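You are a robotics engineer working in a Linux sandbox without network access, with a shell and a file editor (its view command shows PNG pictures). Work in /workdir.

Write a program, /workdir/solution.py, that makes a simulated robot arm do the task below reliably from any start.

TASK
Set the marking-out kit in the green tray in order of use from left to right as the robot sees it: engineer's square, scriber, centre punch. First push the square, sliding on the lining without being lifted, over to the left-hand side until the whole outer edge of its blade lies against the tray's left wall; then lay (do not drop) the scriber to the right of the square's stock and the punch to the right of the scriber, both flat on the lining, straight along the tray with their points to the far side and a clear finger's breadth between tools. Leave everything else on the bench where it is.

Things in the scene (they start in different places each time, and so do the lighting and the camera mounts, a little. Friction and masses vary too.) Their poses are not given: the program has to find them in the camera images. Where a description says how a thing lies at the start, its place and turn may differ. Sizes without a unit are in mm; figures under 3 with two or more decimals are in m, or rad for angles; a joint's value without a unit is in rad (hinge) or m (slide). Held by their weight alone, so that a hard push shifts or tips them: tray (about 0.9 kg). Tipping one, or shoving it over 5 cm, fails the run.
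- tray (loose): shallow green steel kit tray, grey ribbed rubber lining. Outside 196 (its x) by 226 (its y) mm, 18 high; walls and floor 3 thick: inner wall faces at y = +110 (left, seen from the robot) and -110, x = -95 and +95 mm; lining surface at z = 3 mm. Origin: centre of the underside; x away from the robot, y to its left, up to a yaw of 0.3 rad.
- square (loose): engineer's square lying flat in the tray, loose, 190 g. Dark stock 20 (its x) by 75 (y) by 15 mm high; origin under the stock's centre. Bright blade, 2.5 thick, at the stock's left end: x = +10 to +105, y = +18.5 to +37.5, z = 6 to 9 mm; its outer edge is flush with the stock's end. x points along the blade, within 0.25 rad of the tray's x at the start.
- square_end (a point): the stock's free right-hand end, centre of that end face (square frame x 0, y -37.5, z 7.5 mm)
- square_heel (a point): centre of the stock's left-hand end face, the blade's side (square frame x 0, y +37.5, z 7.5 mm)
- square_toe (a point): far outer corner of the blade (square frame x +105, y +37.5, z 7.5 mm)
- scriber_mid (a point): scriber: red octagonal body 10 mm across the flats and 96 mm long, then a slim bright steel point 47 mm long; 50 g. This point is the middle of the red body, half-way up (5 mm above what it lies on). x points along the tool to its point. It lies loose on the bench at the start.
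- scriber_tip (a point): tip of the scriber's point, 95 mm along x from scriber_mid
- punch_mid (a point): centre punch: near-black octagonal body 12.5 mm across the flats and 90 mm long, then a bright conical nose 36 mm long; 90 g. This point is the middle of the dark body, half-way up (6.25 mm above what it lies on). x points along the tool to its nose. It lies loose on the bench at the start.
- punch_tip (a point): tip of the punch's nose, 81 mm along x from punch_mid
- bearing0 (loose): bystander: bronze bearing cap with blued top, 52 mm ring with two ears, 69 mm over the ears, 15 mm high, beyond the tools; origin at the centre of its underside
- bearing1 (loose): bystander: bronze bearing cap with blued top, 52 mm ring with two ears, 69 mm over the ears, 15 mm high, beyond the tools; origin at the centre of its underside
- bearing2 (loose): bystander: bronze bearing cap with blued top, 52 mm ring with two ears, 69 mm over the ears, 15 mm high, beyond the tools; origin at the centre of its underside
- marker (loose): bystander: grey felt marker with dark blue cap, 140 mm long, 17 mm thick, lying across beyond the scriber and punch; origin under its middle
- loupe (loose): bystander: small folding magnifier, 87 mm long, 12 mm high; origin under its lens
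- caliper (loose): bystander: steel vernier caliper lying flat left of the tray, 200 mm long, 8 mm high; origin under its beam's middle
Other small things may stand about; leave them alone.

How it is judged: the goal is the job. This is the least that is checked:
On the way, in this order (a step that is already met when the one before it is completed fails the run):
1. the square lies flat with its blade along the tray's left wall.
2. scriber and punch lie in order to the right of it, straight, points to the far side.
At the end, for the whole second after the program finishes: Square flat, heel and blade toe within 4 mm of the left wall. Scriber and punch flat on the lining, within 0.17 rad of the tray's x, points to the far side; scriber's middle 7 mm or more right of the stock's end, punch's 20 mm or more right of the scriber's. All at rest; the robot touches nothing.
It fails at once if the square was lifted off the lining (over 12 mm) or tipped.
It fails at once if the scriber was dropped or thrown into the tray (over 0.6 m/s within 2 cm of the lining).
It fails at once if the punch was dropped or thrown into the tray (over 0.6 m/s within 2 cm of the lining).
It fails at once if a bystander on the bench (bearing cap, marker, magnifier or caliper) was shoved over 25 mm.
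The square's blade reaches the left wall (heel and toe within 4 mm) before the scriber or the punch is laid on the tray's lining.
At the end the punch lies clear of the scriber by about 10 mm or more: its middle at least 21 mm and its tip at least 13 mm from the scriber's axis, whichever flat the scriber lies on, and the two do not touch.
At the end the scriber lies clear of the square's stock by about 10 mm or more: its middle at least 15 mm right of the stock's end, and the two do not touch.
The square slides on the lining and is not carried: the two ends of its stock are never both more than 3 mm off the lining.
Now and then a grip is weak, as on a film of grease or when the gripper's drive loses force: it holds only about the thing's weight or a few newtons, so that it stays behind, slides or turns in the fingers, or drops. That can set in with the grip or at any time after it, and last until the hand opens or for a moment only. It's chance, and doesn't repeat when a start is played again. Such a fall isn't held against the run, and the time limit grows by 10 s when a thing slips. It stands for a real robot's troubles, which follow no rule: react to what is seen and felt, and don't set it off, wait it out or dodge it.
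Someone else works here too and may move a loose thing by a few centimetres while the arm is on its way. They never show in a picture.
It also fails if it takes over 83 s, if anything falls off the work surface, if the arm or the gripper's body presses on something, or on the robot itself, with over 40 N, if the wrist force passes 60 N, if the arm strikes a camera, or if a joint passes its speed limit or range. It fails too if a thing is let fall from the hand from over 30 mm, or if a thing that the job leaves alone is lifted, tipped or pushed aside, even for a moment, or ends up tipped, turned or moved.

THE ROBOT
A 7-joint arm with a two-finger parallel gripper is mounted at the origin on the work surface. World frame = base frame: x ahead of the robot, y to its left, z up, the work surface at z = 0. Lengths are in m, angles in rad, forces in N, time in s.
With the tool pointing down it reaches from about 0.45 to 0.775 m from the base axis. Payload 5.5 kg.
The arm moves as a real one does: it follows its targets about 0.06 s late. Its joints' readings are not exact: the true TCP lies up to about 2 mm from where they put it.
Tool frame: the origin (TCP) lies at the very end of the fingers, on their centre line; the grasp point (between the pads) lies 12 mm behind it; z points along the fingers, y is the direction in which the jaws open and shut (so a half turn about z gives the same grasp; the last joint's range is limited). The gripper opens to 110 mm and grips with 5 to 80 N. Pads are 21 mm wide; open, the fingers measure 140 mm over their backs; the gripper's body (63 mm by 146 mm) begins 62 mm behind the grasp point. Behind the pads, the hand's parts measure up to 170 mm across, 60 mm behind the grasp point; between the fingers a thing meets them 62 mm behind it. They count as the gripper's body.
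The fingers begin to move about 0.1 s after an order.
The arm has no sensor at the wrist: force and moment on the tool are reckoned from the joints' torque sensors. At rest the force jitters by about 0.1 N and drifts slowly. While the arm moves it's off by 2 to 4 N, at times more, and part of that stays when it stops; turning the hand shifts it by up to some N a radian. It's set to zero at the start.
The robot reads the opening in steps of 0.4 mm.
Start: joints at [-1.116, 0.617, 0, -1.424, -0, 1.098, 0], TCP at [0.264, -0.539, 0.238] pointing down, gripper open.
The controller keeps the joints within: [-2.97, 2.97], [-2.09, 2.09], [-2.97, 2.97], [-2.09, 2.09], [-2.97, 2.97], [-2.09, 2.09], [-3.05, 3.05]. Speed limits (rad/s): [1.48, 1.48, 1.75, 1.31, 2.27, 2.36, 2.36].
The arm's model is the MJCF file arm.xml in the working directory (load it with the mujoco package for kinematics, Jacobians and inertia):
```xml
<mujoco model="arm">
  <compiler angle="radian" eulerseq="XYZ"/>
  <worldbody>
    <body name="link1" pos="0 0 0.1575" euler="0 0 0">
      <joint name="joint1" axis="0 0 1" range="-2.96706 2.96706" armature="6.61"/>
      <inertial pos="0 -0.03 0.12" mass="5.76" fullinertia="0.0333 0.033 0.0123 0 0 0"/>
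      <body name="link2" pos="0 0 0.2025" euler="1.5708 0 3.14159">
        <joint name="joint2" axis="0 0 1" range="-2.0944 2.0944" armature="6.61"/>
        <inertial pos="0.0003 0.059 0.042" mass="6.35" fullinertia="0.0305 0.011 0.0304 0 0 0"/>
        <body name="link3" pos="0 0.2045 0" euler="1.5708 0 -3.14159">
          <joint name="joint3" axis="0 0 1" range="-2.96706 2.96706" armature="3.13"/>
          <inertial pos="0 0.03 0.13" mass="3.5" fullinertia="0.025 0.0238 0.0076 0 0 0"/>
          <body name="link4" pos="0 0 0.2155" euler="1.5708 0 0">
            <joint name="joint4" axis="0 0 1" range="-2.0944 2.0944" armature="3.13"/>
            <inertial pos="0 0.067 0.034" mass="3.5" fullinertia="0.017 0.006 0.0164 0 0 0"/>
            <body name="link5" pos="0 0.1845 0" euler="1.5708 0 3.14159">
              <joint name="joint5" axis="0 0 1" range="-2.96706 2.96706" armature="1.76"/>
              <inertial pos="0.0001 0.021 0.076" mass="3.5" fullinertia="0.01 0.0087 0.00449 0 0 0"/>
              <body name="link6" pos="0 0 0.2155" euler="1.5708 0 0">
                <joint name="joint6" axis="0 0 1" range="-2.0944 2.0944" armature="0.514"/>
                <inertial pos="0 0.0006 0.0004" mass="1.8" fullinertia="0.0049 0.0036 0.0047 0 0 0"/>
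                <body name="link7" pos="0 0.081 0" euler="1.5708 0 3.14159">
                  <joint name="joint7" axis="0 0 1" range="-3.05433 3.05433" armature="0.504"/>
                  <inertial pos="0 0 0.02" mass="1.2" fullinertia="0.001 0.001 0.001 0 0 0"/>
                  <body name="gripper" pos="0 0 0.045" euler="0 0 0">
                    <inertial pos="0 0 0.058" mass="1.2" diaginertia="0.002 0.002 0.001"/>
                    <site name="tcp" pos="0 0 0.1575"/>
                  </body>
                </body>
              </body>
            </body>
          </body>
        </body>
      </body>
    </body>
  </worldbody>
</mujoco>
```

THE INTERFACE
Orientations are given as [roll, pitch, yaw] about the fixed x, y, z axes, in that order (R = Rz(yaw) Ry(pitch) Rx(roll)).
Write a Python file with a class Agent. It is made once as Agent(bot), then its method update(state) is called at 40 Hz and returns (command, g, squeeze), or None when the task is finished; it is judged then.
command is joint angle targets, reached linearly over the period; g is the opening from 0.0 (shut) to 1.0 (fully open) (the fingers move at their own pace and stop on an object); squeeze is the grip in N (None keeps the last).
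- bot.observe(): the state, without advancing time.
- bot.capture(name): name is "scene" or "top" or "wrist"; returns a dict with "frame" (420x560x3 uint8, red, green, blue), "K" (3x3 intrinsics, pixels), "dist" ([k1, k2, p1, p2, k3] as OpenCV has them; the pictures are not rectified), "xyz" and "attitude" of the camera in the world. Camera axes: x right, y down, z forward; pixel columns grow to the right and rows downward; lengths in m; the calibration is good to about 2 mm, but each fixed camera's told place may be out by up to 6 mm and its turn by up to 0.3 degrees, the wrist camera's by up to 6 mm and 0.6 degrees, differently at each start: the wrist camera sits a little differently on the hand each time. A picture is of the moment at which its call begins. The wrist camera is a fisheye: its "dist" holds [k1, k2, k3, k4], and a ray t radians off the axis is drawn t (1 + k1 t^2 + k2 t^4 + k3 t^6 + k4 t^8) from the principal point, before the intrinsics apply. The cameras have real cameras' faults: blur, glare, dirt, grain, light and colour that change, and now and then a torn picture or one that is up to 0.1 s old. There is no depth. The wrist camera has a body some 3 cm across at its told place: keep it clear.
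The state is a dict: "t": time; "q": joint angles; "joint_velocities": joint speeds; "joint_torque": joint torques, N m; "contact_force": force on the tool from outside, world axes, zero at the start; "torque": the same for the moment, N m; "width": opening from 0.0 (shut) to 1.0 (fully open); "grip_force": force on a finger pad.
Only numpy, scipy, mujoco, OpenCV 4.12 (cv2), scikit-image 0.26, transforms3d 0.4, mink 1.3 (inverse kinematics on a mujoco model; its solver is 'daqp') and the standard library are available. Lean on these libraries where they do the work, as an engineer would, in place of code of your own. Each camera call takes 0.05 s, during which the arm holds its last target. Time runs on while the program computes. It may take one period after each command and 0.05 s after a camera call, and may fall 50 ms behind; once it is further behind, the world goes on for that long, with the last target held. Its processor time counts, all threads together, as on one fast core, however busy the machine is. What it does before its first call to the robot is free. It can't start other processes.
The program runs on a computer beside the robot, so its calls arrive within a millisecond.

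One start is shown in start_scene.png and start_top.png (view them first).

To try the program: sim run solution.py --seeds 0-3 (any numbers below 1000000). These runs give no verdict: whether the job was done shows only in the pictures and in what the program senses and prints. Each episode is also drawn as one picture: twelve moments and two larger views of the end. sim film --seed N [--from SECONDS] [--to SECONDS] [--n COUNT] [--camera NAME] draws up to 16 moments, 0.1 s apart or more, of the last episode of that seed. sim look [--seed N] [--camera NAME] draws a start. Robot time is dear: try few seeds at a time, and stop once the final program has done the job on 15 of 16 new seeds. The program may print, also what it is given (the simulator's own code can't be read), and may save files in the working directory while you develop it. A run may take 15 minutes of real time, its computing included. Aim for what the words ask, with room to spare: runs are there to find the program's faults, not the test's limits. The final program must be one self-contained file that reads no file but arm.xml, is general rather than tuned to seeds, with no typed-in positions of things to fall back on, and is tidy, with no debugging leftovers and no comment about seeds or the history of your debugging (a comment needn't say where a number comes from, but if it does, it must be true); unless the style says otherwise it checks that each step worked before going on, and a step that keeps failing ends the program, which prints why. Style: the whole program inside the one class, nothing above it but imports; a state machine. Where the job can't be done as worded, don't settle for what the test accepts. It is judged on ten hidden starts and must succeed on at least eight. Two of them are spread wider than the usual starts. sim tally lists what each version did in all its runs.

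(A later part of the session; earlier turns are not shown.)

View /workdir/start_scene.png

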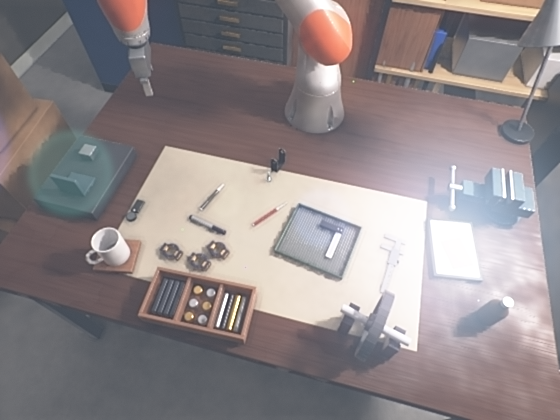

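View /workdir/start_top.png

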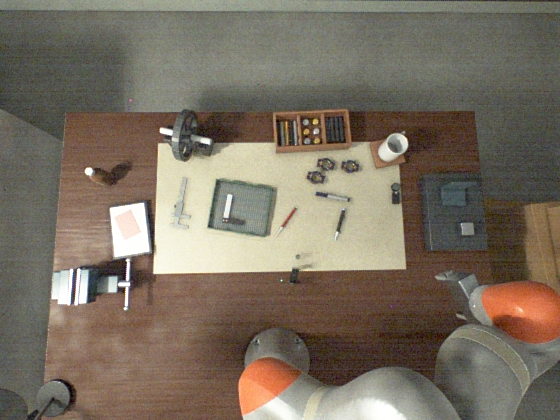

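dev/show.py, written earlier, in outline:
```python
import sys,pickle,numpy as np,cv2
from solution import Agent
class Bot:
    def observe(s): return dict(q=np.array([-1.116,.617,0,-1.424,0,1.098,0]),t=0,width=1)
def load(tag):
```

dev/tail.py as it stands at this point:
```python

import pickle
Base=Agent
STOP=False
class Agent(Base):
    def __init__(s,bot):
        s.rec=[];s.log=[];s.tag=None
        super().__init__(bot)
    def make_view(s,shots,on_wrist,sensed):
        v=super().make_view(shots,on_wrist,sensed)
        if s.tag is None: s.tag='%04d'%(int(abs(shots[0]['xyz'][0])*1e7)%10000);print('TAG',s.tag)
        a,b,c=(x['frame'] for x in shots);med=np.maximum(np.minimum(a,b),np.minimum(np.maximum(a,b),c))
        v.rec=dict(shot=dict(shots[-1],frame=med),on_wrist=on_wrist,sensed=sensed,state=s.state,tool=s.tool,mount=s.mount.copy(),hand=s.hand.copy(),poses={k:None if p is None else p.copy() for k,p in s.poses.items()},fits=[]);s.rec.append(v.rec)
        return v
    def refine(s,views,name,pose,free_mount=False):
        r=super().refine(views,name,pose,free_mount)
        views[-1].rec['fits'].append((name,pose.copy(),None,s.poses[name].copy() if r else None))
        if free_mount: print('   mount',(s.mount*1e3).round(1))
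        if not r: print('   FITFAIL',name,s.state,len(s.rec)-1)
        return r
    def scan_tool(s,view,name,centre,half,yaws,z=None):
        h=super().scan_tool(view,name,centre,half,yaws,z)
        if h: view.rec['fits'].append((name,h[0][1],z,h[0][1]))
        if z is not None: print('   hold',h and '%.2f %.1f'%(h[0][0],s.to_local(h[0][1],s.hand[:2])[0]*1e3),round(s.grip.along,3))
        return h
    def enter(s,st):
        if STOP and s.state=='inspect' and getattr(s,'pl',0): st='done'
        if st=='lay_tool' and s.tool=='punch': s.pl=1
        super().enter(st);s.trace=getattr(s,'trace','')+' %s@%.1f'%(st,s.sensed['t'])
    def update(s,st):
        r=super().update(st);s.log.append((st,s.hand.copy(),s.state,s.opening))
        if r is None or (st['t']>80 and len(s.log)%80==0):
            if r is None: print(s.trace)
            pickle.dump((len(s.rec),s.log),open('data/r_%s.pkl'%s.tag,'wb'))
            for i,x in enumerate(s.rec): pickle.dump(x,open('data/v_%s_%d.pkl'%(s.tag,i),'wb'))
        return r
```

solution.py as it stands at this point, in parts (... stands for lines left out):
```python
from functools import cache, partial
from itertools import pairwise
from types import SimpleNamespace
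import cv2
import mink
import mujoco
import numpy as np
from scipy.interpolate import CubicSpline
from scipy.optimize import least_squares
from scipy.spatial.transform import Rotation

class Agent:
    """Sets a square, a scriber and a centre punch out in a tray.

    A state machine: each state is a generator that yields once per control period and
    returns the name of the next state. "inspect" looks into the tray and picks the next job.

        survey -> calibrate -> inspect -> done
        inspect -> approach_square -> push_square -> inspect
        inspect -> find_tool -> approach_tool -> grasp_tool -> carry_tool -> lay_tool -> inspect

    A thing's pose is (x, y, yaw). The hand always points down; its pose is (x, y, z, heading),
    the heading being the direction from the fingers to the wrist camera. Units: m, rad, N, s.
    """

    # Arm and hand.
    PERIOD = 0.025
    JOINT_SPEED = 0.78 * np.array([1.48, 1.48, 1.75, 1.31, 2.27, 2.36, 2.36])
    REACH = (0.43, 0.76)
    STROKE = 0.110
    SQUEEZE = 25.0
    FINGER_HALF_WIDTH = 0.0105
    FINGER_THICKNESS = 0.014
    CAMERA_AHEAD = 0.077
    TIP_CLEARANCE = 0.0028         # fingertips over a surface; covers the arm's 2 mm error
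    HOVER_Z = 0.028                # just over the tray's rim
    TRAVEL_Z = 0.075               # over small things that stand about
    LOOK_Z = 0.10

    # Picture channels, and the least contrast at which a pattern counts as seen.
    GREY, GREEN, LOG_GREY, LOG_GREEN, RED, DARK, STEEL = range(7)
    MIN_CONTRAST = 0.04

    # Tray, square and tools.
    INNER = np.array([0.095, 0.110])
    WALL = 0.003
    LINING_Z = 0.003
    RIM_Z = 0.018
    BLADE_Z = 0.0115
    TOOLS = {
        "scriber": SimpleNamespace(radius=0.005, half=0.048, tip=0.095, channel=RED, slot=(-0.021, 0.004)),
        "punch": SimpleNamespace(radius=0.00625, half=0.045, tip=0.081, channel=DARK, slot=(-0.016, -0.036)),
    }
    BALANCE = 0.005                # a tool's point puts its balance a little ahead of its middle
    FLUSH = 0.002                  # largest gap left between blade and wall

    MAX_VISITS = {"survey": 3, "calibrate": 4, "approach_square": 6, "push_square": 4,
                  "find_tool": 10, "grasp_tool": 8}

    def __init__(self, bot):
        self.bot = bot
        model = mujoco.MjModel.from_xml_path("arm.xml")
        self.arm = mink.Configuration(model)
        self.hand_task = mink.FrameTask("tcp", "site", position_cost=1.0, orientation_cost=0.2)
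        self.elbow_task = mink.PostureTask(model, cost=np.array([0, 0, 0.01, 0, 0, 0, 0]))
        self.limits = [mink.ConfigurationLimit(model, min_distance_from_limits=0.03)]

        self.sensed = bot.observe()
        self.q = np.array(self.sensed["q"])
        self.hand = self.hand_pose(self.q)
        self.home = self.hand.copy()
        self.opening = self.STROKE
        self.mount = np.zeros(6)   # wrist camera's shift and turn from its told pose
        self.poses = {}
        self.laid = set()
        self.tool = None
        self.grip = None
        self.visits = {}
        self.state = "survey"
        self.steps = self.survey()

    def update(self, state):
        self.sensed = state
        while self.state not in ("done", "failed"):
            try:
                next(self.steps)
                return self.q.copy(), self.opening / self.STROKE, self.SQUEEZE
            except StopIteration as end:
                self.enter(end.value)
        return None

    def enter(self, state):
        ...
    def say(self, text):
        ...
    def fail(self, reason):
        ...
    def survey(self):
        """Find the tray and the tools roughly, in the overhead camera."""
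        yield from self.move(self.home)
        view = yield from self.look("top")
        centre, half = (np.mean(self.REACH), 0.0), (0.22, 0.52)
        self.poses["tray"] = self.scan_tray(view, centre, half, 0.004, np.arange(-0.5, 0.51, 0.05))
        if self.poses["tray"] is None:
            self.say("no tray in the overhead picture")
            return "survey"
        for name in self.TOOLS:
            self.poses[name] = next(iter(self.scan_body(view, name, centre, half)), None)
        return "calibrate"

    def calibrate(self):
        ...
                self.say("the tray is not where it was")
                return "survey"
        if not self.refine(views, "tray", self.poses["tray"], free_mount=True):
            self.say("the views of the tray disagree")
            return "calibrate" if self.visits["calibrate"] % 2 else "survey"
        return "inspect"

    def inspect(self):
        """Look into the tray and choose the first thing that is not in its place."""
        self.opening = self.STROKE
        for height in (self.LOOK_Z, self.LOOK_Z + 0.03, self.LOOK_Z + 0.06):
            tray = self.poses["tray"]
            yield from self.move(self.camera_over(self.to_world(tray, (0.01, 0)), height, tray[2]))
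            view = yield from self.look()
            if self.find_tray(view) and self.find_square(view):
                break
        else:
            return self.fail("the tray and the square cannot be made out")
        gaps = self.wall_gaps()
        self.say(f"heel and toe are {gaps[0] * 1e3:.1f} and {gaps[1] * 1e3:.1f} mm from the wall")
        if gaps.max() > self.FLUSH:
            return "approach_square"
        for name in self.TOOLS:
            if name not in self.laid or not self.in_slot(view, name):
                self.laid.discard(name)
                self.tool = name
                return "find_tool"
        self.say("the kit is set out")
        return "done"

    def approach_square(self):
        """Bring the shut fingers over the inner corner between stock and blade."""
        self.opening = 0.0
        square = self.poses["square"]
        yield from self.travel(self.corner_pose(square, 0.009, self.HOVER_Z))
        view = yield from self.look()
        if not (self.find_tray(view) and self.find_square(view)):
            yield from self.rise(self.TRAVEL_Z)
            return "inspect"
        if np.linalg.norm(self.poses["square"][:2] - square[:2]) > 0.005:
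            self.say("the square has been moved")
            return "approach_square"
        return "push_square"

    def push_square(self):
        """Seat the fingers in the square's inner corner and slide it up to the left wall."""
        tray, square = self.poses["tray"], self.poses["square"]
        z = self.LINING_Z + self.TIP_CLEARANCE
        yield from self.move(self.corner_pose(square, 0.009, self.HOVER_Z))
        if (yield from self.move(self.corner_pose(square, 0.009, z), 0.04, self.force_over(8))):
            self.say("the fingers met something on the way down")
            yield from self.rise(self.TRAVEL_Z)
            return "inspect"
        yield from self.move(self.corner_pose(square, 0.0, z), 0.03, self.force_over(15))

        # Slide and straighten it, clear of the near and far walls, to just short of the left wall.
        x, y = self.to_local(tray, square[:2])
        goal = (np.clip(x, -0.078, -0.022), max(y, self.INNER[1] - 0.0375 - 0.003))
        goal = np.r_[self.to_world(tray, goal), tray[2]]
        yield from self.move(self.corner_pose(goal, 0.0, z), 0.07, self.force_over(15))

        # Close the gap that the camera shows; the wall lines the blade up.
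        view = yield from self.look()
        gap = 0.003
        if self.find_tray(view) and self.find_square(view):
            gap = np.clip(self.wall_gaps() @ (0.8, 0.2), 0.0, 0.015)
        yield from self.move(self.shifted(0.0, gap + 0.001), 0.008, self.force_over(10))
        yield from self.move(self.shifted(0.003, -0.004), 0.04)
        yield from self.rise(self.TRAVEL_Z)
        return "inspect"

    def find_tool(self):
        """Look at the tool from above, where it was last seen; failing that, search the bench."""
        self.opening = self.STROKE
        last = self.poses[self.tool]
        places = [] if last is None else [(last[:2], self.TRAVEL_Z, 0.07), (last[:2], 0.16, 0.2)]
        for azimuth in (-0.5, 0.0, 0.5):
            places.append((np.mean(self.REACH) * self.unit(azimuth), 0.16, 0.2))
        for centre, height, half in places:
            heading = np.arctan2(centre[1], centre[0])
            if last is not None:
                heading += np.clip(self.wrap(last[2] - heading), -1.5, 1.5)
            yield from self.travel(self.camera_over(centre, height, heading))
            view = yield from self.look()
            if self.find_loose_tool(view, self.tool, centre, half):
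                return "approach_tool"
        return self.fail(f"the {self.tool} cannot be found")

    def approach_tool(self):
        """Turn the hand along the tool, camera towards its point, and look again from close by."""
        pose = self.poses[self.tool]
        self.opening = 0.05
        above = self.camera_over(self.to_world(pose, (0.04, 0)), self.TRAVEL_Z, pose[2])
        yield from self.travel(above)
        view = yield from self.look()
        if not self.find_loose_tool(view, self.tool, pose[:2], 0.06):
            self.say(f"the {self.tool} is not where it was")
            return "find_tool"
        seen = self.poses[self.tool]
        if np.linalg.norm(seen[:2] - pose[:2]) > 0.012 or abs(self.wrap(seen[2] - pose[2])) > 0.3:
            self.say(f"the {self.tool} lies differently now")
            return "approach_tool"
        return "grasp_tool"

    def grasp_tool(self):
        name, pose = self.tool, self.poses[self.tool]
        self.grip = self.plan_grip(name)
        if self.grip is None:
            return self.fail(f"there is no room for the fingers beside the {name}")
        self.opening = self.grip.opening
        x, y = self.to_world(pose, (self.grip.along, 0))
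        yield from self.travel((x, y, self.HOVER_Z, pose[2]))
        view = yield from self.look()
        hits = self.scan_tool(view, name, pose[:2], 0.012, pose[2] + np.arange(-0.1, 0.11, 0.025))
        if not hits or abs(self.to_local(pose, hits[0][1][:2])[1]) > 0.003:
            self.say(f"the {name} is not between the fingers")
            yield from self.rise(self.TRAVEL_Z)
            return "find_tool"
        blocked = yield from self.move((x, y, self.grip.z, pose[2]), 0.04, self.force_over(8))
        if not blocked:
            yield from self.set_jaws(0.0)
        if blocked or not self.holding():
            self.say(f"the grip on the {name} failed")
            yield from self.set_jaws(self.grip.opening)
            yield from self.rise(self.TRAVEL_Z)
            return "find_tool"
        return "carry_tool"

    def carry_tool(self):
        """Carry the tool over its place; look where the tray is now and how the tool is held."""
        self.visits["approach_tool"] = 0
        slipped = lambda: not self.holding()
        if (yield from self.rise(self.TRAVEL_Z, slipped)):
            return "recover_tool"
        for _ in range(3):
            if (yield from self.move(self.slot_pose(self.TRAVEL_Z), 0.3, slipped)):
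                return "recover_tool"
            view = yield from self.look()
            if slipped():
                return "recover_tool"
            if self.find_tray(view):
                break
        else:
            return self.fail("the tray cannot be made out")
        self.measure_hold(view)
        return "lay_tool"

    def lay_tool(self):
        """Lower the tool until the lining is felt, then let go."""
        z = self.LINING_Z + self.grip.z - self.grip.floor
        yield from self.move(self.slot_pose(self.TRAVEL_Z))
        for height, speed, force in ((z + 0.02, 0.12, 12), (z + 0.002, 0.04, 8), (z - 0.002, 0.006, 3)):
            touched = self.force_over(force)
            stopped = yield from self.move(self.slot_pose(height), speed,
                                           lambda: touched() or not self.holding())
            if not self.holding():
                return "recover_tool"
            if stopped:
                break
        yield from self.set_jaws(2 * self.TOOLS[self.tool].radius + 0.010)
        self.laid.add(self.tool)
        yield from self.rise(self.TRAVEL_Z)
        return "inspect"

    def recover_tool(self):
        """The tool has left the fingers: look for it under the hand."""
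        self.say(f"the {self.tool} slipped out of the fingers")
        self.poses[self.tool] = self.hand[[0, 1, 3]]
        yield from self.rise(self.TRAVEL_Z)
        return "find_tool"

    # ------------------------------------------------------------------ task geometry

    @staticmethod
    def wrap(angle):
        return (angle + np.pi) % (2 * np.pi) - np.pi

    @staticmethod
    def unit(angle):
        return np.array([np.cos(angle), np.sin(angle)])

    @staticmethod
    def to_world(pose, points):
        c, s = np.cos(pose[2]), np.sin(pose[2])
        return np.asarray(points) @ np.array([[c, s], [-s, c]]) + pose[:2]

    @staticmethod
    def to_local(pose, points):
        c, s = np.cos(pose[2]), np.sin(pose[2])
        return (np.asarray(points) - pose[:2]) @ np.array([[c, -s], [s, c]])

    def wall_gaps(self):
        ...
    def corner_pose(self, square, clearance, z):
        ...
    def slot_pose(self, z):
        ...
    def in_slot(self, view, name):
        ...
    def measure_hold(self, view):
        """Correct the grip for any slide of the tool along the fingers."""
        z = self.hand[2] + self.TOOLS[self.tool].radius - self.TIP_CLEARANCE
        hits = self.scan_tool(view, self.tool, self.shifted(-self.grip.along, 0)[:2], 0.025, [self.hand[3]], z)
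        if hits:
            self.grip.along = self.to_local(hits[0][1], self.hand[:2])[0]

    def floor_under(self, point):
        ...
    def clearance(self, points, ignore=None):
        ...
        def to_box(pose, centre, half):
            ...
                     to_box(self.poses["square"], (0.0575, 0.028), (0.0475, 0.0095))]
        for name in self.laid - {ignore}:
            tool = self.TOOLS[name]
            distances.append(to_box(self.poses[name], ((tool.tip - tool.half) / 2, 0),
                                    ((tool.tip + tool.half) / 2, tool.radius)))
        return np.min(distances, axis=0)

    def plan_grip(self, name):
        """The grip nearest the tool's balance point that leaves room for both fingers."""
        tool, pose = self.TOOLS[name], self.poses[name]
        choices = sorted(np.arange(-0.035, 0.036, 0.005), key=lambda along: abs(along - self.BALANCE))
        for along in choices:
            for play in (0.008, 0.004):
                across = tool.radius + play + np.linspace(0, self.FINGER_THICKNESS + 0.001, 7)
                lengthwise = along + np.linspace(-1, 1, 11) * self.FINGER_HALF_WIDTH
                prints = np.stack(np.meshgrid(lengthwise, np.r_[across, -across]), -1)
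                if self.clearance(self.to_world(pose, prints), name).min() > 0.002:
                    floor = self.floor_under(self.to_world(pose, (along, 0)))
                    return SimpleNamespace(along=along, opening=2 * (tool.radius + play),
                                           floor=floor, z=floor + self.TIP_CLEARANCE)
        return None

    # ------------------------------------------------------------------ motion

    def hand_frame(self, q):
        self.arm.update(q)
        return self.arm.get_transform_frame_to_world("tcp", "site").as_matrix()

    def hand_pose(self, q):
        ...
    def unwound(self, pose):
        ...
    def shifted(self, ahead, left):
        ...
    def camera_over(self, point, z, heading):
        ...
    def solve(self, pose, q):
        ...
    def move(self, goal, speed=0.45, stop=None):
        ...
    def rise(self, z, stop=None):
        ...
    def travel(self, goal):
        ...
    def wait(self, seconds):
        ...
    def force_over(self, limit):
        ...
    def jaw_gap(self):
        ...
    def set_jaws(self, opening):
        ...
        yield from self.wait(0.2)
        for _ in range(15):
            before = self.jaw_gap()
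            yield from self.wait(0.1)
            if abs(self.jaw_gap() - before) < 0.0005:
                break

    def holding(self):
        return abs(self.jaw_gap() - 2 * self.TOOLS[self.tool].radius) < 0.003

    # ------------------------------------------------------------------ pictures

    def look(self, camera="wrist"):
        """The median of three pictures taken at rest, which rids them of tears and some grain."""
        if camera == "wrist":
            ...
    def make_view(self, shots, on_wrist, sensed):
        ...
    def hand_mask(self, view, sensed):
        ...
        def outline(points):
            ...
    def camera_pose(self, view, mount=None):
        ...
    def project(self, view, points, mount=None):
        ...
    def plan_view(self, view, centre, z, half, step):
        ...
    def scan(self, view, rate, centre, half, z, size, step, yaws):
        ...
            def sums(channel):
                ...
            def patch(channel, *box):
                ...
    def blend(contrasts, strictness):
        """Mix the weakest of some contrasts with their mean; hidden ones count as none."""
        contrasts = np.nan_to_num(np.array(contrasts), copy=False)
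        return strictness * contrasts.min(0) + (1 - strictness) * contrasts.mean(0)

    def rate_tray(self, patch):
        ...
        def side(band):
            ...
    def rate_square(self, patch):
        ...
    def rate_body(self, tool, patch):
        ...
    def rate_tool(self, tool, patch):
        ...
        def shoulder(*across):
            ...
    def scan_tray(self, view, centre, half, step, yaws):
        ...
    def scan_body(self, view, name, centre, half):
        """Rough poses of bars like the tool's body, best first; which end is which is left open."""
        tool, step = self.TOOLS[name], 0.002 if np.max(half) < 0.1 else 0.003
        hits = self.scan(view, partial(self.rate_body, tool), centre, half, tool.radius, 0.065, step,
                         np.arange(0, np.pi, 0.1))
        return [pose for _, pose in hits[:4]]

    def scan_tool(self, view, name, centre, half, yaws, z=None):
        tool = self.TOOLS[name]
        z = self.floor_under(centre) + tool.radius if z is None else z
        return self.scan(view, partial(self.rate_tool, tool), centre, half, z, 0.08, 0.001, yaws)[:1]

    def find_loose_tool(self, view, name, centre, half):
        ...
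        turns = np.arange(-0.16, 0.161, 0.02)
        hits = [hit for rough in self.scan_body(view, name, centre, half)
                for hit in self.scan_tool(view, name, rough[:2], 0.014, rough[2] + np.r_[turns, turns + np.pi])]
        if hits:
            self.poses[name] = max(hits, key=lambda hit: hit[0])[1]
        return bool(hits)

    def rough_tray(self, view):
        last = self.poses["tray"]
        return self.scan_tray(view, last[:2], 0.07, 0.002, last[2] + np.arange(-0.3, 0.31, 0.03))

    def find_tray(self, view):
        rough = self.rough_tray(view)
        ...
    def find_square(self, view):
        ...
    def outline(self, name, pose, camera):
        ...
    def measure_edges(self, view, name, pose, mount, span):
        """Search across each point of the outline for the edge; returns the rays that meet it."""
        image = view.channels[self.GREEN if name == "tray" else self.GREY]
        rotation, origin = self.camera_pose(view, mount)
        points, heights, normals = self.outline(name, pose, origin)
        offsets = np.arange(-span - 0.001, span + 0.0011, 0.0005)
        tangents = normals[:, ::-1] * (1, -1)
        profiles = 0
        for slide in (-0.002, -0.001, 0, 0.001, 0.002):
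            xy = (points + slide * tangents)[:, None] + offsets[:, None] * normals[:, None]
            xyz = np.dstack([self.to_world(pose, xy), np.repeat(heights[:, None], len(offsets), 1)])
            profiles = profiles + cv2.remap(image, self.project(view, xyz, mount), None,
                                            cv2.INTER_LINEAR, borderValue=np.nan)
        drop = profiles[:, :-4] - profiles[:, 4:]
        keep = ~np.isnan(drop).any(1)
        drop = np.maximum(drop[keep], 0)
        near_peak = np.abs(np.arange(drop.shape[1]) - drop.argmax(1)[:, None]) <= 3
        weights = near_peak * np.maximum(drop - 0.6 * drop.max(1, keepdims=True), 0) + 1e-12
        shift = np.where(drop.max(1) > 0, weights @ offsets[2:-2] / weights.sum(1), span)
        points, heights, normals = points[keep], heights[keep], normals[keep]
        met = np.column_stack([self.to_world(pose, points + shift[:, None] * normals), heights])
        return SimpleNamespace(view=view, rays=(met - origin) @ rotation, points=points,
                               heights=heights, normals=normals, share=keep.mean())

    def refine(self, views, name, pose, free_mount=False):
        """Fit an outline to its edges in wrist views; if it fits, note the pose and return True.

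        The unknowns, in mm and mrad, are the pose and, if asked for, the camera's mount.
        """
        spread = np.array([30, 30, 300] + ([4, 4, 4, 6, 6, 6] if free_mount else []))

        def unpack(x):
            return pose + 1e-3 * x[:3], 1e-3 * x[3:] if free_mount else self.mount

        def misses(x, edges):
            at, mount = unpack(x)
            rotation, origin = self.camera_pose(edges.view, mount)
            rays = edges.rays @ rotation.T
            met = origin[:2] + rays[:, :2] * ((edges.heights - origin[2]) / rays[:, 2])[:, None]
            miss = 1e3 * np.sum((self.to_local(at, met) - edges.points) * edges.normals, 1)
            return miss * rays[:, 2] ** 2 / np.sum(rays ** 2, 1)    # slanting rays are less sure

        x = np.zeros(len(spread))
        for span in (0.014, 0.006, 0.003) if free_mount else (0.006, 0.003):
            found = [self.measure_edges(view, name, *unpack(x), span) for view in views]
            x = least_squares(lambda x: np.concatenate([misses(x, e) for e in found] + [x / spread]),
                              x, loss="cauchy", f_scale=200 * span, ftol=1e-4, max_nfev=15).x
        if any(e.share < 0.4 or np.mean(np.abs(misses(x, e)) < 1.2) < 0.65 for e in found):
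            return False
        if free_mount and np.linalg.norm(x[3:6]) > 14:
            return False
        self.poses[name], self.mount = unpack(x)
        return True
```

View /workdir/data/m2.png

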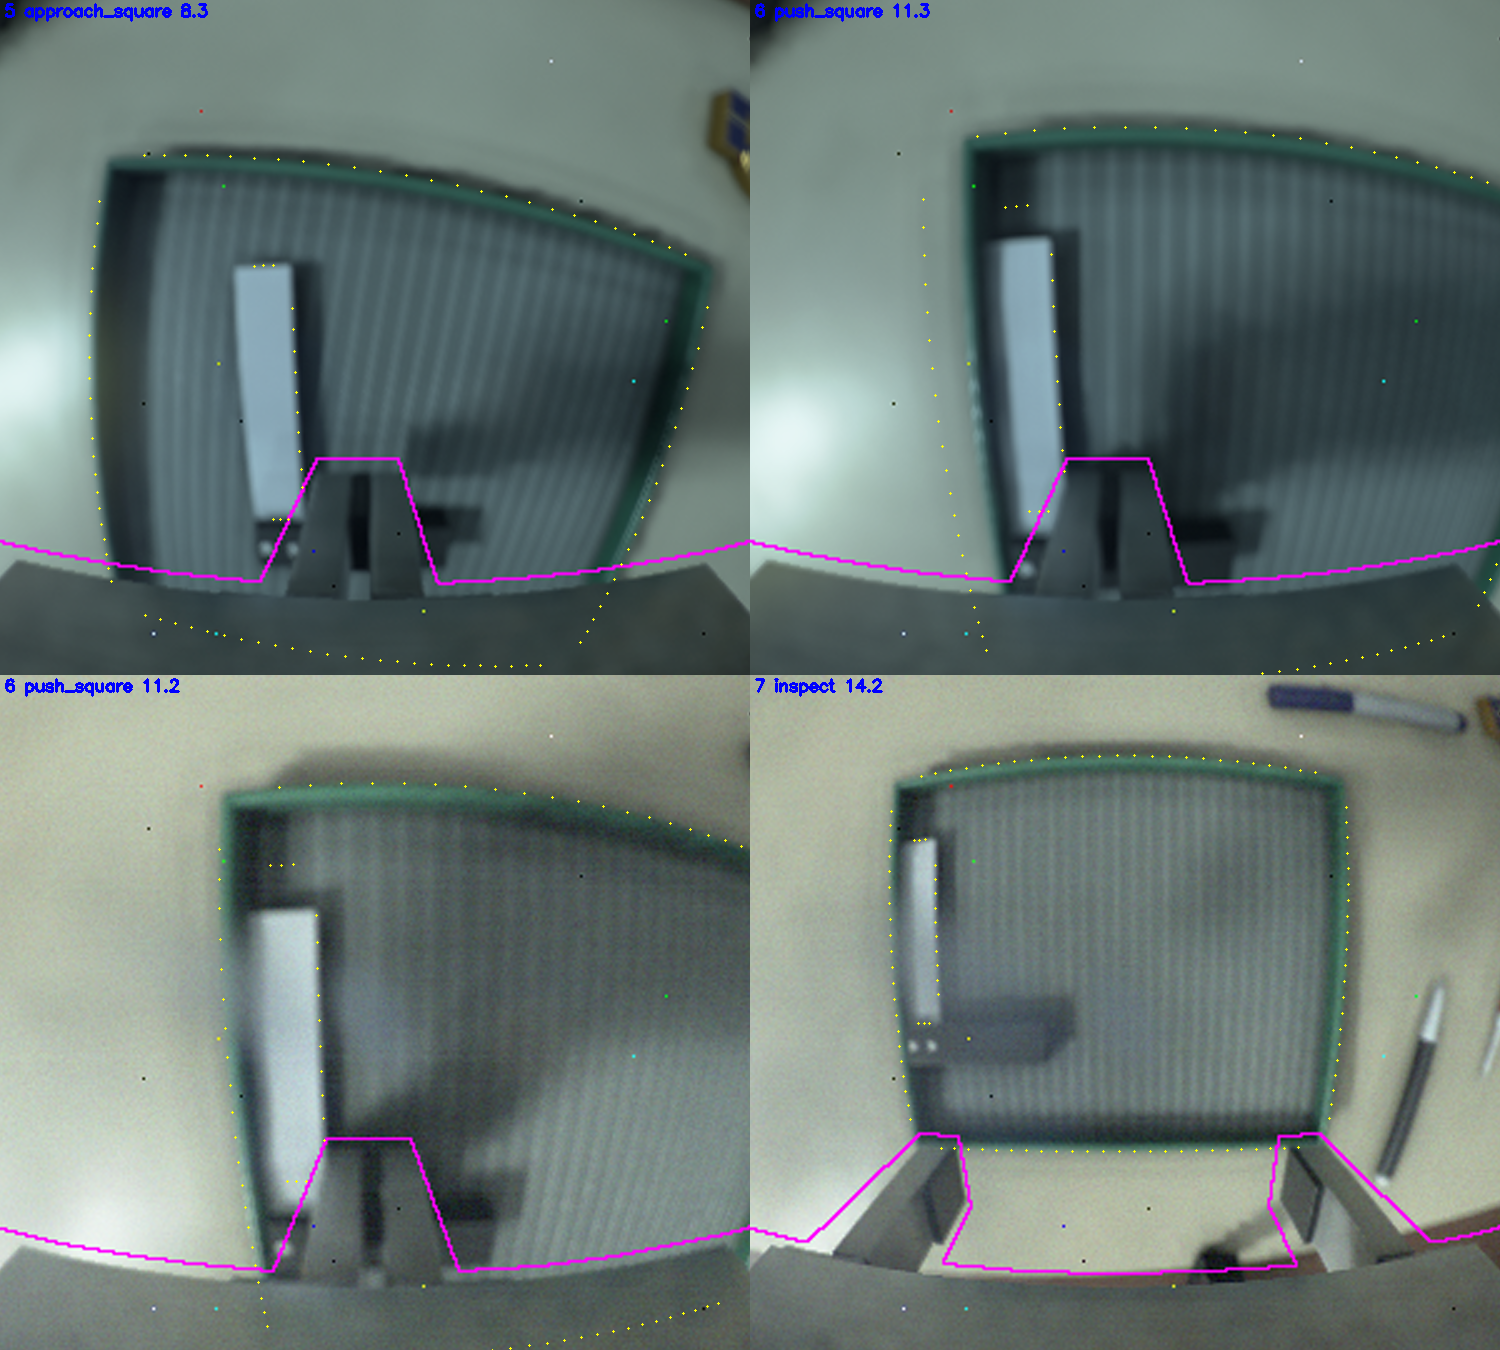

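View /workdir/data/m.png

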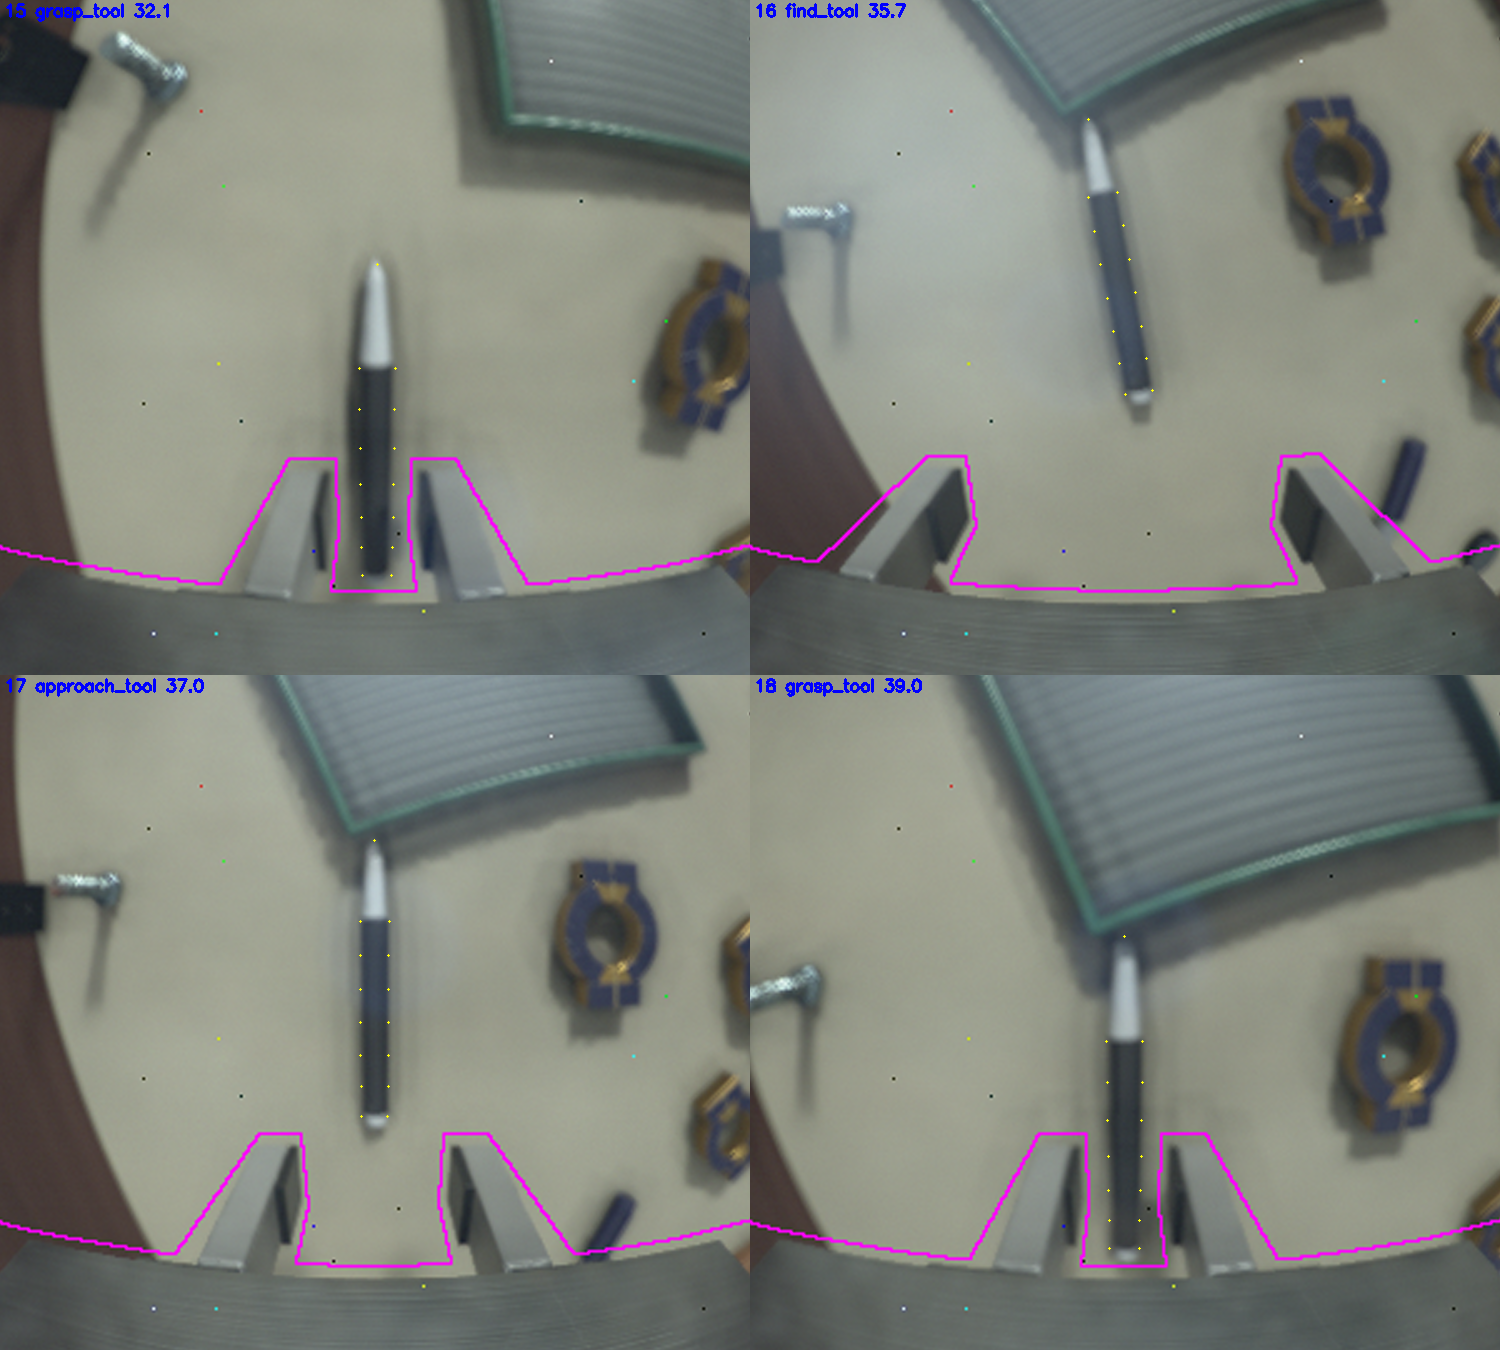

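```bash
cd /workdir; python - <<'E'
s=open('solution.py').read()
def rep(a,b):
    global s
    assert a in s,a
    s=s.replace(a,b)
a=s.index("    def inspect(self)");b=s.index("    # ------------------------------------------------------------------ task geometry")
s=s[:a]+'''    def inspect(self):
        """Look into the tray, from more places if in doubt, and choose the next job."""
        self.opening = self.STROKE
        doubtful, gaps = {"square"} | self.laid, None
        for x, y, z in self.VIEWPOINTS:
            tray = self.poses["tray"]
            yield from self.move(self.camera_over(self.to_world(tray, (x, y)), z, tray[2]))
            view = yield from self.look()
            if not self.find_tray(view):
                continue
            if "square" in doubtful and self.find_square(view):
                gaps = self.wall_gaps()
                self.say(f"heel and toe are {gaps[0] * 1e3:.1f} and {gaps[1] * 1e3:.1f} mm from the wall")
                if gaps.max() > 3 * self.FLUSH:
                    return "approach_square"
                if gaps.max() < self.FLUSH:
                    doubtful.remove("square")
            doubtful -= {name for name in self.TOOLS if name in doubtful and self.in_slot(view, name)}
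            if not doubtful:
                break
        if gaps is None:
            self.say("the tray and the square cannot be made out")
            return "survey"
        if "square" in doubtful:
            self.overtravel += max(gaps.min() - 0.001, 0.0)
            return "approach_square"
        self.laid -= doubtful
        self.tool = next((name for name in self.TOOLS if name not in self.laid), None)
        if self.tool is not None:
            return "find_tool"
        self.say("the kit is set out")
        return "done"

    def approach_square(self):
        """Bring the shut fingers over the inner corner between stock and blade."""
        self.opening = 0.0
        square = self.poses["square"]
        yield from self.travel(self.corner_pose(square, 0.009, self.HOVER_Z))
        view = yield from self.look()
        if self.find_square(view) and np.linalg.norm(self.poses["square"][:2] - square[:2]) < 0.004:
            self.poses["square"] = square
            return "push_square"
        self.say("the square is not where it was")
        yield from self.rise(self.TRAVEL_Z)
        return "inspect"

    def push_square(self):
        """Seat the fingers in the square's inner corner and slide it up to the left wall."""
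        tray, square = self.poses["tray"], self.poses["square"]
        z = self.LINING_Z + self.TIP_CLEARANCE
        x, y = self.to_local(tray, square[:2])
        x = np.clip(x, -0.078, -0.022)      # clear of the near and far walls
        flush = self.INNER[1] - 0.0375

        def slid_to(across):
            return self.corner_pose(np.r_[self.to_world(tray, (x, across)), tray[2]], 0.0, z)

        # Down, into the corner, across while straightening, and gently on to the wall,
        # which lines the blade up.
        for goal, speed in ((self.corner_pose(square, 0.009, z), 0.035),
                            (self.corner_pose(square, 0.0, z), 0.03),
                            (slid_to(max(y, flush - 0.003)), 0.07),
                            (slid_to(flush + self.overtravel), 0.008)):
            if (yield from self.move(goal, speed, self.force_over(12))):
                self.say("the push met resistance")
                break
        yield from self.move(self.shifted(0.003, -0.004), 0.04)
        yield from self.rise(self.TRAVEL_Z)
        return "inspect"

    def find_tool(self):
        """Look at the tool from above, where it was last seen; failing that, search the bench."""
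        self.opening = self.STROKE
        last = self.poses[self.tool]
        places = [] if last is None else [(last[:2], self.TRAVEL_Z, 0.08, 0.0), (last[:2], 0.13, 0.18, 0.6)]
        places += [(np.mean(self.REACH) * self.unit(azimuth), 0.16, 0.2, 0.0) for azimuth in (-0.5, 0.0, 0.5)]
        for centre, height, half, turn in places:
            azimuth = np.arctan2(centre[1], centre[0])
            twist = 0.0 if last is None else np.clip(self.wrap(last[2] - azimuth), -1.5, 1.5)
            yield from self.travel(self.camera_over(centre, height, azimuth + twist - np.copysign(turn, twist)))
            view = yield from self.look()
            if self.find_loose_tool(view, self.tool, centre, half):
                return "approach_tool"
        return self.fail(f"the {self.tool} cannot be found")

    def approach_tool(self):
        """Turn the hand along the tool, camera towards its point, and look again from close by."""
        pose = self.poses[self.tool]
        for ahead, height in ((0.04, self.TRAVEL_Z), (0.0, self.LOOK_Z)):
            yield from self.travel(self.camera_over(self.to_world(pose, (ahead, 0)), height, pose[2]))
            view = yield from self.look()
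            if self.find_loose_tool(view, self.tool, pose[:2], 0.06):
                turned = abs(self.wrap(self.poses[self.tool][2] - pose[2])) > 0.3
                return "approach_tool" if turned else "grasp_tool"
        self.say(f"the {self.tool} is not where it was")
        return "find_tool"

    def grasp_tool(self):
        """Check from just above that the tool is still there, go down and close the fingers."""
        name, pose = self.tool, self.poses[self.tool]
        self.grip = self.plan_grip(name)
        if self.grip is None:
            return self.fail(f"there is no room for the fingers beside the {name}")
        self.opening = self.grip.opening
        yield from self.travel(self.grip.pose + (0, 0, self.HOVER_Z - self.TIP_CLEARANCE, 0))
        view = yield from self.look()
        if self.has_moved(view, name, pose):
            self.say(f"the {name} is not between the fingers")
            yield from self.rise(self.TRAVEL_Z)
            return "find_tool"
        blocked = yield from self.move(self.grip.pose, 0.035, self.force_over(8))
        if not blocked:
            yield from self.set_jaws(0.0)
        if blocked or abs(self.jaw_gap() - 2 * self.TOOLS[name].radius) > 0.0025:
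            self.say(f"the grip on the {name} failed")
            yield from self.set_jaws(self.grip.opening)
            yield from self.rise(self.TRAVEL_Z)
            return "find_tool"
        return "carry_tool"

    def carry_tool(self):
        """Carry the tool over its place; look where the tray is now and how the tool is held."""
        if (yield from self.rise(self.TRAVEL_Z, self.hand_empty)):
            return "recover_tool"
        for back, height in ((0.0, self.TRAVEL_Z), (0.03, self.LOOK_Z), (0.06, self.LOOK_Z)):
            goal = self.slot_pose(height)
            goal[:2] -= back * self.unit(goal[3])
            if (yield from self.move(goal, 0.3, self.hand_empty)):
                return "recover_tool"
            view = yield from self.look()
            if self.hand_empty():
                return "recover_tool"
            if self.find_tray(view):
                if self.find_square(view) and self.wall_gaps().max() > 3 * self.FLUSH:
                    break
                self.measure_hold(view)
                return "lay_tool"
        return "return_tool"

    def lay_tool(self):
        if not (yield from self.set_down(self.slot_pose(self.LINING_Z + self.TIP_CLEARANCE))):
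            return "recover_tool"
        self.laid.add(self.tool)
        return "inspect"

    def return_tool(self):
        self.say(f"the tray is not ready; putting the {self.tool} back")
        return "inspect" if (yield from self.set_down(self.grip.pose)) else "recover_tool"

    def recover_tool(self):
        """The tool has left the fingers: it is to be looked for under the hand."""
        self.say(f"the {self.tool} slipped out of the fingers")
        self.poses[self.tool] = self.hand[[0, 1, 3]]
        yield from self.rise(self.TRAVEL_Z)
        return "find_tool"

    def set_down(self, pose):
        """Lower the held tool until it is felt to lie, and let go. Returns False if it slips out."""
        def lower(above, speed, force):
            touched = self.force_over(force)
            return self.move(pose + (0, 0, above, 0), speed, lambda: touched() or self.hand_empty())

        yield from self.move(np.r_[pose[:2], self.TRAVEL_Z, pose[3]], 0.3, self.hand_empty)
        early = (yield from lower(0.03, 0.1, 10)) or (yield from lower(0.006, 0.035, 6))
        if not early:
            early = (yield from lower(-0.003, 0.007, 3.5)) and self.hand[2] > pose[2] + 0.0015
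        if early and not self.hand_empty():
            # It hangs low or askew: a light grip lets it swing flat as the hand goes on down.
            self.say(f"the {self.tool} touched early")
            self.squeeze = self.LIGHT_SQUEEZE
            yield from self.wait(0.2)
            yield from lower(0.0, 0.015, 20)
        self.squeeze = self.SQUEEZE
        if self.hand_empty():
            return False
        yield from self.set_jaws(2 * self.TOOLS[self.tool].radius + 0.010)
        yield from self.rise(self.TRAVEL_Z)
        return True

'''+s[b:]
rep('''        -> inspect''' if 0 else '''    SQUEEZE = 25.0
''','''    SQUEEZE, LIGHT_SQUEEZE = 20.0, 5.0
''')
rep("self.STROKE, self.SQUEEZE\n","self.STROKE, self.squeeze\n")
rep("        self.mount = np.zeros(6)","        self.squeeze = self.SQUEEZE\n        self.overtravel = 0.001    # how far past the wall the push aims\n        self.mount = np.zeros(6)")
rep("FLUSH = 0.002 ","FLUSH = 0.0025")
rep("    LOOK_Z = 0.10\n","    LOOK_Z = 0.10\n    VIEWPOINTS = ((0.0, 0.0, LOOK_Z), (-0.02, 0.04, 0.12), (0.02, -0.04, 0.085))   # in the tray's frame\n")
rep('''"find_tool": 10, "grasp_tool": 8}''','''"find_tool": 10, "approach_tool": 14, "grasp_tool": 8, "return_tool": 2}''')
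rep('''    def holding(self):
        return abs(self.jaw_gap() - 2 * self.TOOLS[self.tool].radius) < 0.003
''','''    def hand_empty(self):
        return self.jaw_gap() < 0.0015
''')
rep('''        yield from self.move(self.home)
''','''        yield from self.rise(self.LOOK_Z)
        yield from self.move(self.home)
''')
rep('''        for name in self.TOOLS:
            self.poses[name] = next(''','''        for name in self.TOOLS.keys() - self.laid:
            self.poses[name] = next(''')
a=s.index("    def plan_grip");b=s.index("    # ------------------------------------------------------------------ motion")
s=s[:a]+'''    def underside(self, name, pose, along):
        """Height of a tool's underside at a point along it; a fallen tool may lean on something."""
        tool = self.TOOLS[name]
        axis = np.arange(-tool.half, tool.tip - 0.01, 0.002)
        props = axis[self.clearance(self.to_world(pose, axis[:, None] * (1, 0)), name) < 0]
        if not len(props):
            return self.floor_under(self.to_world(pose, (along, 0)))
        prop = props[np.abs(props - self.BALANCE).argmin()]
        low_end = -tool.half if prop > self.BALANCE else tool.tip
        floor = self.floor_under(self.to_world(pose, (low_end, 0)))
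        return floor + (self.RIM_Z - floor) * np.clip((along - low_end) / (prop - low_end), 0, 1)

    def plan_grip(self, name):
        """The grip nearest the tool's balance point that leaves room for both fingers."""
        tool, pose = self.TOOLS[name], self.poses[name]
        for along in sorted(np.arange(-0.035, 0.036, 0.005), key=lambda along: abs(along - self.BALANCE)):
            for play in (0.007, 0.003):
                across = tool.radius + play + np.linspace(0, self.FINGER_THICKNESS + 0.001, 8)
                lengthwise = along + np.linspace(-1, 1, 11) * self.FINGER_HALF_WIDTH
                prints = np.stack(np.meshgrid(lengthwise, np.r_[across, -across]), -1)
                if self.clearance(self.to_world(pose, prints), name).min() > 0.0015:
                    point = self.to_world(pose, (along, 0))
                    z = max(self.floor_under(point) + self.TIP_CLEARANCE, self.underside(name, pose, along))
                    return SimpleNamespace(along=along, opening=2 * (tool.radius + play),
                                           pose=np.r_[point, z, pose[2]])
        return None

'''+s[b:]
a=s.index("    def scan_tool");b=s.index("    def rough_tray")
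s=s[:a]+'''    def scan_tool(self, view, name, centre, half, yaws, underside):
        """The best (score, pose) of a tool near centre, in a list that is empty if there is none."""
        tool = self.TOOLS[name]
        return self.scan(view, partial(self.rate_tool, tool), centre, half, underside + tool.radius,
                         0.08, 0.001, yaws)[:1]

    def find_loose_tool(self, view, name, centre, half):
        """Note the pose of a tool that lies within half of centre. Returns whether it was found."""
        hits = []
        for rough in self.scan_body(view, name, centre, half):
            for yaw in (rough[2], rough[2] + np.pi):
                hits += self.scan_tool(view, name, rough[:2], 0.014, yaw + np.arange(-0.16, 0.161, 0.02),
                                       self.underside(name, np.r_[rough[:2], yaw], 0.0))
        if hits:
            self.poses[name] = max(hits, key=lambda hit: hit[0])[1]
        return bool(hits)

    def has_moved(self, view, name, pose):
        """Whether a tool has left a pose; twice unseen from close by counts as hidden, not moved."""
        hits = self.scan_tool(view, name, pose[:2], 0.012, pose[2] + np.arange(-0.1, 0.11, 0.025),
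                              self.underside(name, pose, 0.0))
        self.unseen = 0 if hits else self.unseen + 1
        return abs(self.to_local(pose, hits[0][1][:2])[1]) > 0.0025 if hits else self.unseen < 2

'''+s[b:]
rep("        self.visits = {}\n","        self.unseen = 0\n        self.visits = {}\n")
rep('''        z = self.hand[2] + self.TOOLS[self.tool].radius - self.TIP_CLEARANCE
        hits = self.scan_tool(view, self.tool, self.shifted(-self.grip.along, 0)[:2], 0.025, [self.hand[3]], z)
''','''        hits = self.scan_tool(view, self.tool, self.shifted(-self.grip.along, 0)[:2], 0.025,
                              [self.hand[3]], self.hand[2] - self.TIP_CLEARANCE)
''')
rep('''        """Mix the weakest of some contrasts with their mean; hidden ones count as none."""
        contrasts = np.nan_to_num(np.array(contrasts), copy=False)
        return strictness * contrasts.min(0) + (1 - strictness) * contrasts.mean(0)
''','''        """Mix the weakest of some contrasts with their mean; zero where a third or more are hidden."""
        contrasts = np.array(contrasts)
        seen = np.isfinite(contrasts).sum(0)
        mix = strictness * np.fmin.reduce(contrasts) + (1 - strictness) * np.nansum(contrasts, 0) / np.maximum(seen, 1)
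        return np.where(3 * seen > 2 * len(contrasts), mix, 0)
''')
rep('''        shift = np.where(drop.max(1) > 0, weights @ offsets[2:-2] / weights.sum(1), span)
''','''        shift = weights @ offsets[2:-2] / weights.sum(1)
        strength = drop.max(1)
        clear = strength > 0.15 * np.max(np.sort(strength)[:-5], initial=0.1)
''')
rep("normals=normals, share=keep.mean())","normals=normals, clear=clear, share=keep.mean())")
rep('''        if any(e.share < 0.4 or np.mean(np.abs(misses(x, e)) < 1.2) < 0.65 for e in found):''','''        self.dbg2 = [(round(e.share, 2), round(np.mean(e.clear & (np.abs(misses(x, e)) < 1.2)), 2)) for e in found]
        if any(e.share < 0.4 or np.mean(e.clear & (np.abs(misses(x, e)) < 1.2)) < 0.7 for e in found):''')
open('solution.py','w').write(s)
s=open('dev/tail.py').read()
rep("yaws,z=None)","yaws,z)");rep("h[0][1],z,h[0][1]","h[0][1],z+s.TOOLS[name].radius,h[0][1]");rep("if z is not None: print","if s.state=='carry_tool': print")
open('dev/tail.py','w').write(s)
E
cat > dev/t5.py <<'E'
import sys,glob,time;sys.path.insert(0,'dev')
from show import *
np.set_printoptions(precision=1,suppress=True,linewidth=200,legacy='1.25')
A=Agent(Bot());rng=np.random.default_rng(0)
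for tag in sys.argv[1:] or [f[7:11] for f in sorted(glob.glob('data/r_*'))]:
    rec,log=load(tag);out=[]
    for i,r in enumerate(rec):
        if r['state'] not in('inspect','approach_square','carry_tool'): continue
        v=view(A,r);ref={n:p for n,_,_,p in r['fits'] if p is not None}
        t0=ref.get('tray',A.poses['tray']);s0=ref.get('square',A.poses.get('square'))
        A.poses['tray']=t0+rng.uniform(-1,1,3)*(.03,.03,.1);o=r['state'][:3]
        if o!='app':
            a=A.find_tray(v);d=np.abs((A.poses['tray']-t0)*(1e3,1e3,100)).max();o+=' T%s%.1f/%.2f'%('' if a else 'FAIL',d,A.dbg2[0][1])
        A.poses['tray']=t0;b=A.find_square(v);d=np.abs((A.poses['square']-s0)*(1e3,1e3,100)).max();o+=' S%s%.1f/%.2f'%('' if b else 'FAIL',d,A.dbg2[0][1]);out.append(o)
    print(tag,' | '.join(out))
E
python dev/t5.py
```

```text
1013 ins T0.0/1.00 S0.0/1.00 | app S0.0/1.00 | ins T0.0/1.00 S0.0/1.00 | car T0.0/0.99 S0.8/1.00 | ins T0.0/1.00 S0.0/1.00 | car T0.0/1.00 S1.1/1.00 | ins T0.0/1.00 S0.0/1.00
1970 ins T0.0/1.00 S0.0/0.88 | app S0.1/0.92 | ins T0.0/0.99 S0.0/0.81 | car T0.1/0.95 S2.1/0.94 | ins T0.0/1.00 S0.0/0.88 | car T0.0/0.97 S1.6/1.00 | ins T0.1/1.00 S0.0/0.88
3208 ins T0.0/1.00 S0.0/1.00 | app S0.1/1.00 | ins T0.0/1.00 S0.0/1.00 | car T0.0/0.99 S0.7/1.00 | ins T0.0/1.00 S0.0/1.00
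3227 ins T0.0/1.00 S0.0/1.00 | app S0.0/1.00 | ins T0.0/1.00 S0.0/1.00 | car T0.0/1.00 S0.4/1.00 | ins T0.0/1.00 S0.0/1.00 | car T0.0/1.00 S1.3/1.00 | ins T0.0/1.00 S0.0/1.00
5531 ins T0.0/1.00 S0.0/1.00 | app S0.0/1.00 | ins T0.0/1.00 S0.0/1.00 | car T0.0/1.00 S0.5/1.00 | ins T0.0/1.00 S0.0/1.00
6484 ins T0.0/1.00 S0.0/1.00 | app S0.0/1.00 | ins T0.0/1.00 S0.0/1.00 | car T0.0/0.99 S0.4/1.00 | ins T0.0/1.00 S0.0/1.00 | car T0.0/0.99 S1.1/1.00 | ins T0.0/1.00 S0.0/1.00
8079 ins T0.0/1.00 S0.0/1.00 | app S0.0/1.00 | ins T0.0/1.00 S0.0/1.00 | car T0.0/1.00 S0.5/1.00 | ins T0.0/1.00 S0.0/1.00 | car T0.0/1.00 S0.8/1.00 | ins T0.0/1.00 S0.0/1.00
8199 ins T0.0/1.00 S0.0/0.88 | app S0.1/1.00 | ins T0.0/1.00 S0.0/1.00 | car T0.0/0.99 S0.4/1.00 | ins T0.0/1.00 S0.0/0.94
8693 ins T0.0/1.00 S0.0/1.00 | app S0.1/1.00 | ins T0.0/1.00 S0.0/1.00 | car T0.0/1.00 S0.3/1.00 | ins T0.0/1.00 S0.0/1.00 | car T0.0/0.97 S1.0/1.00 | ins T0.0/1.00 S0.0/1.00
9011 ins T0.0/1.00 S0.0/1.00 | app S0.1/1.00 | ins T0.0/1.00 S0.0/1.00 | car T0.0/0.99 S0.4/1.00 | ins T0.0/1.00 S0.0/1.00 | car T0.0/0.99 S1.1/1.00 | ins T0.0/1.00 S0.0/1.00
9480 ins T0.0/1.00 S0.0/1.00 | app S0.0/1.00 | ins T0.0/1.00 S0.0/0.94 | car T0.0/1.00 S0.7/1.00 | ins T0.0/1.00 S0.0/0.94 | car T0.0/0.99 S0.9/1.00 | ins T0.0/1.00 S0.0/0.94
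```

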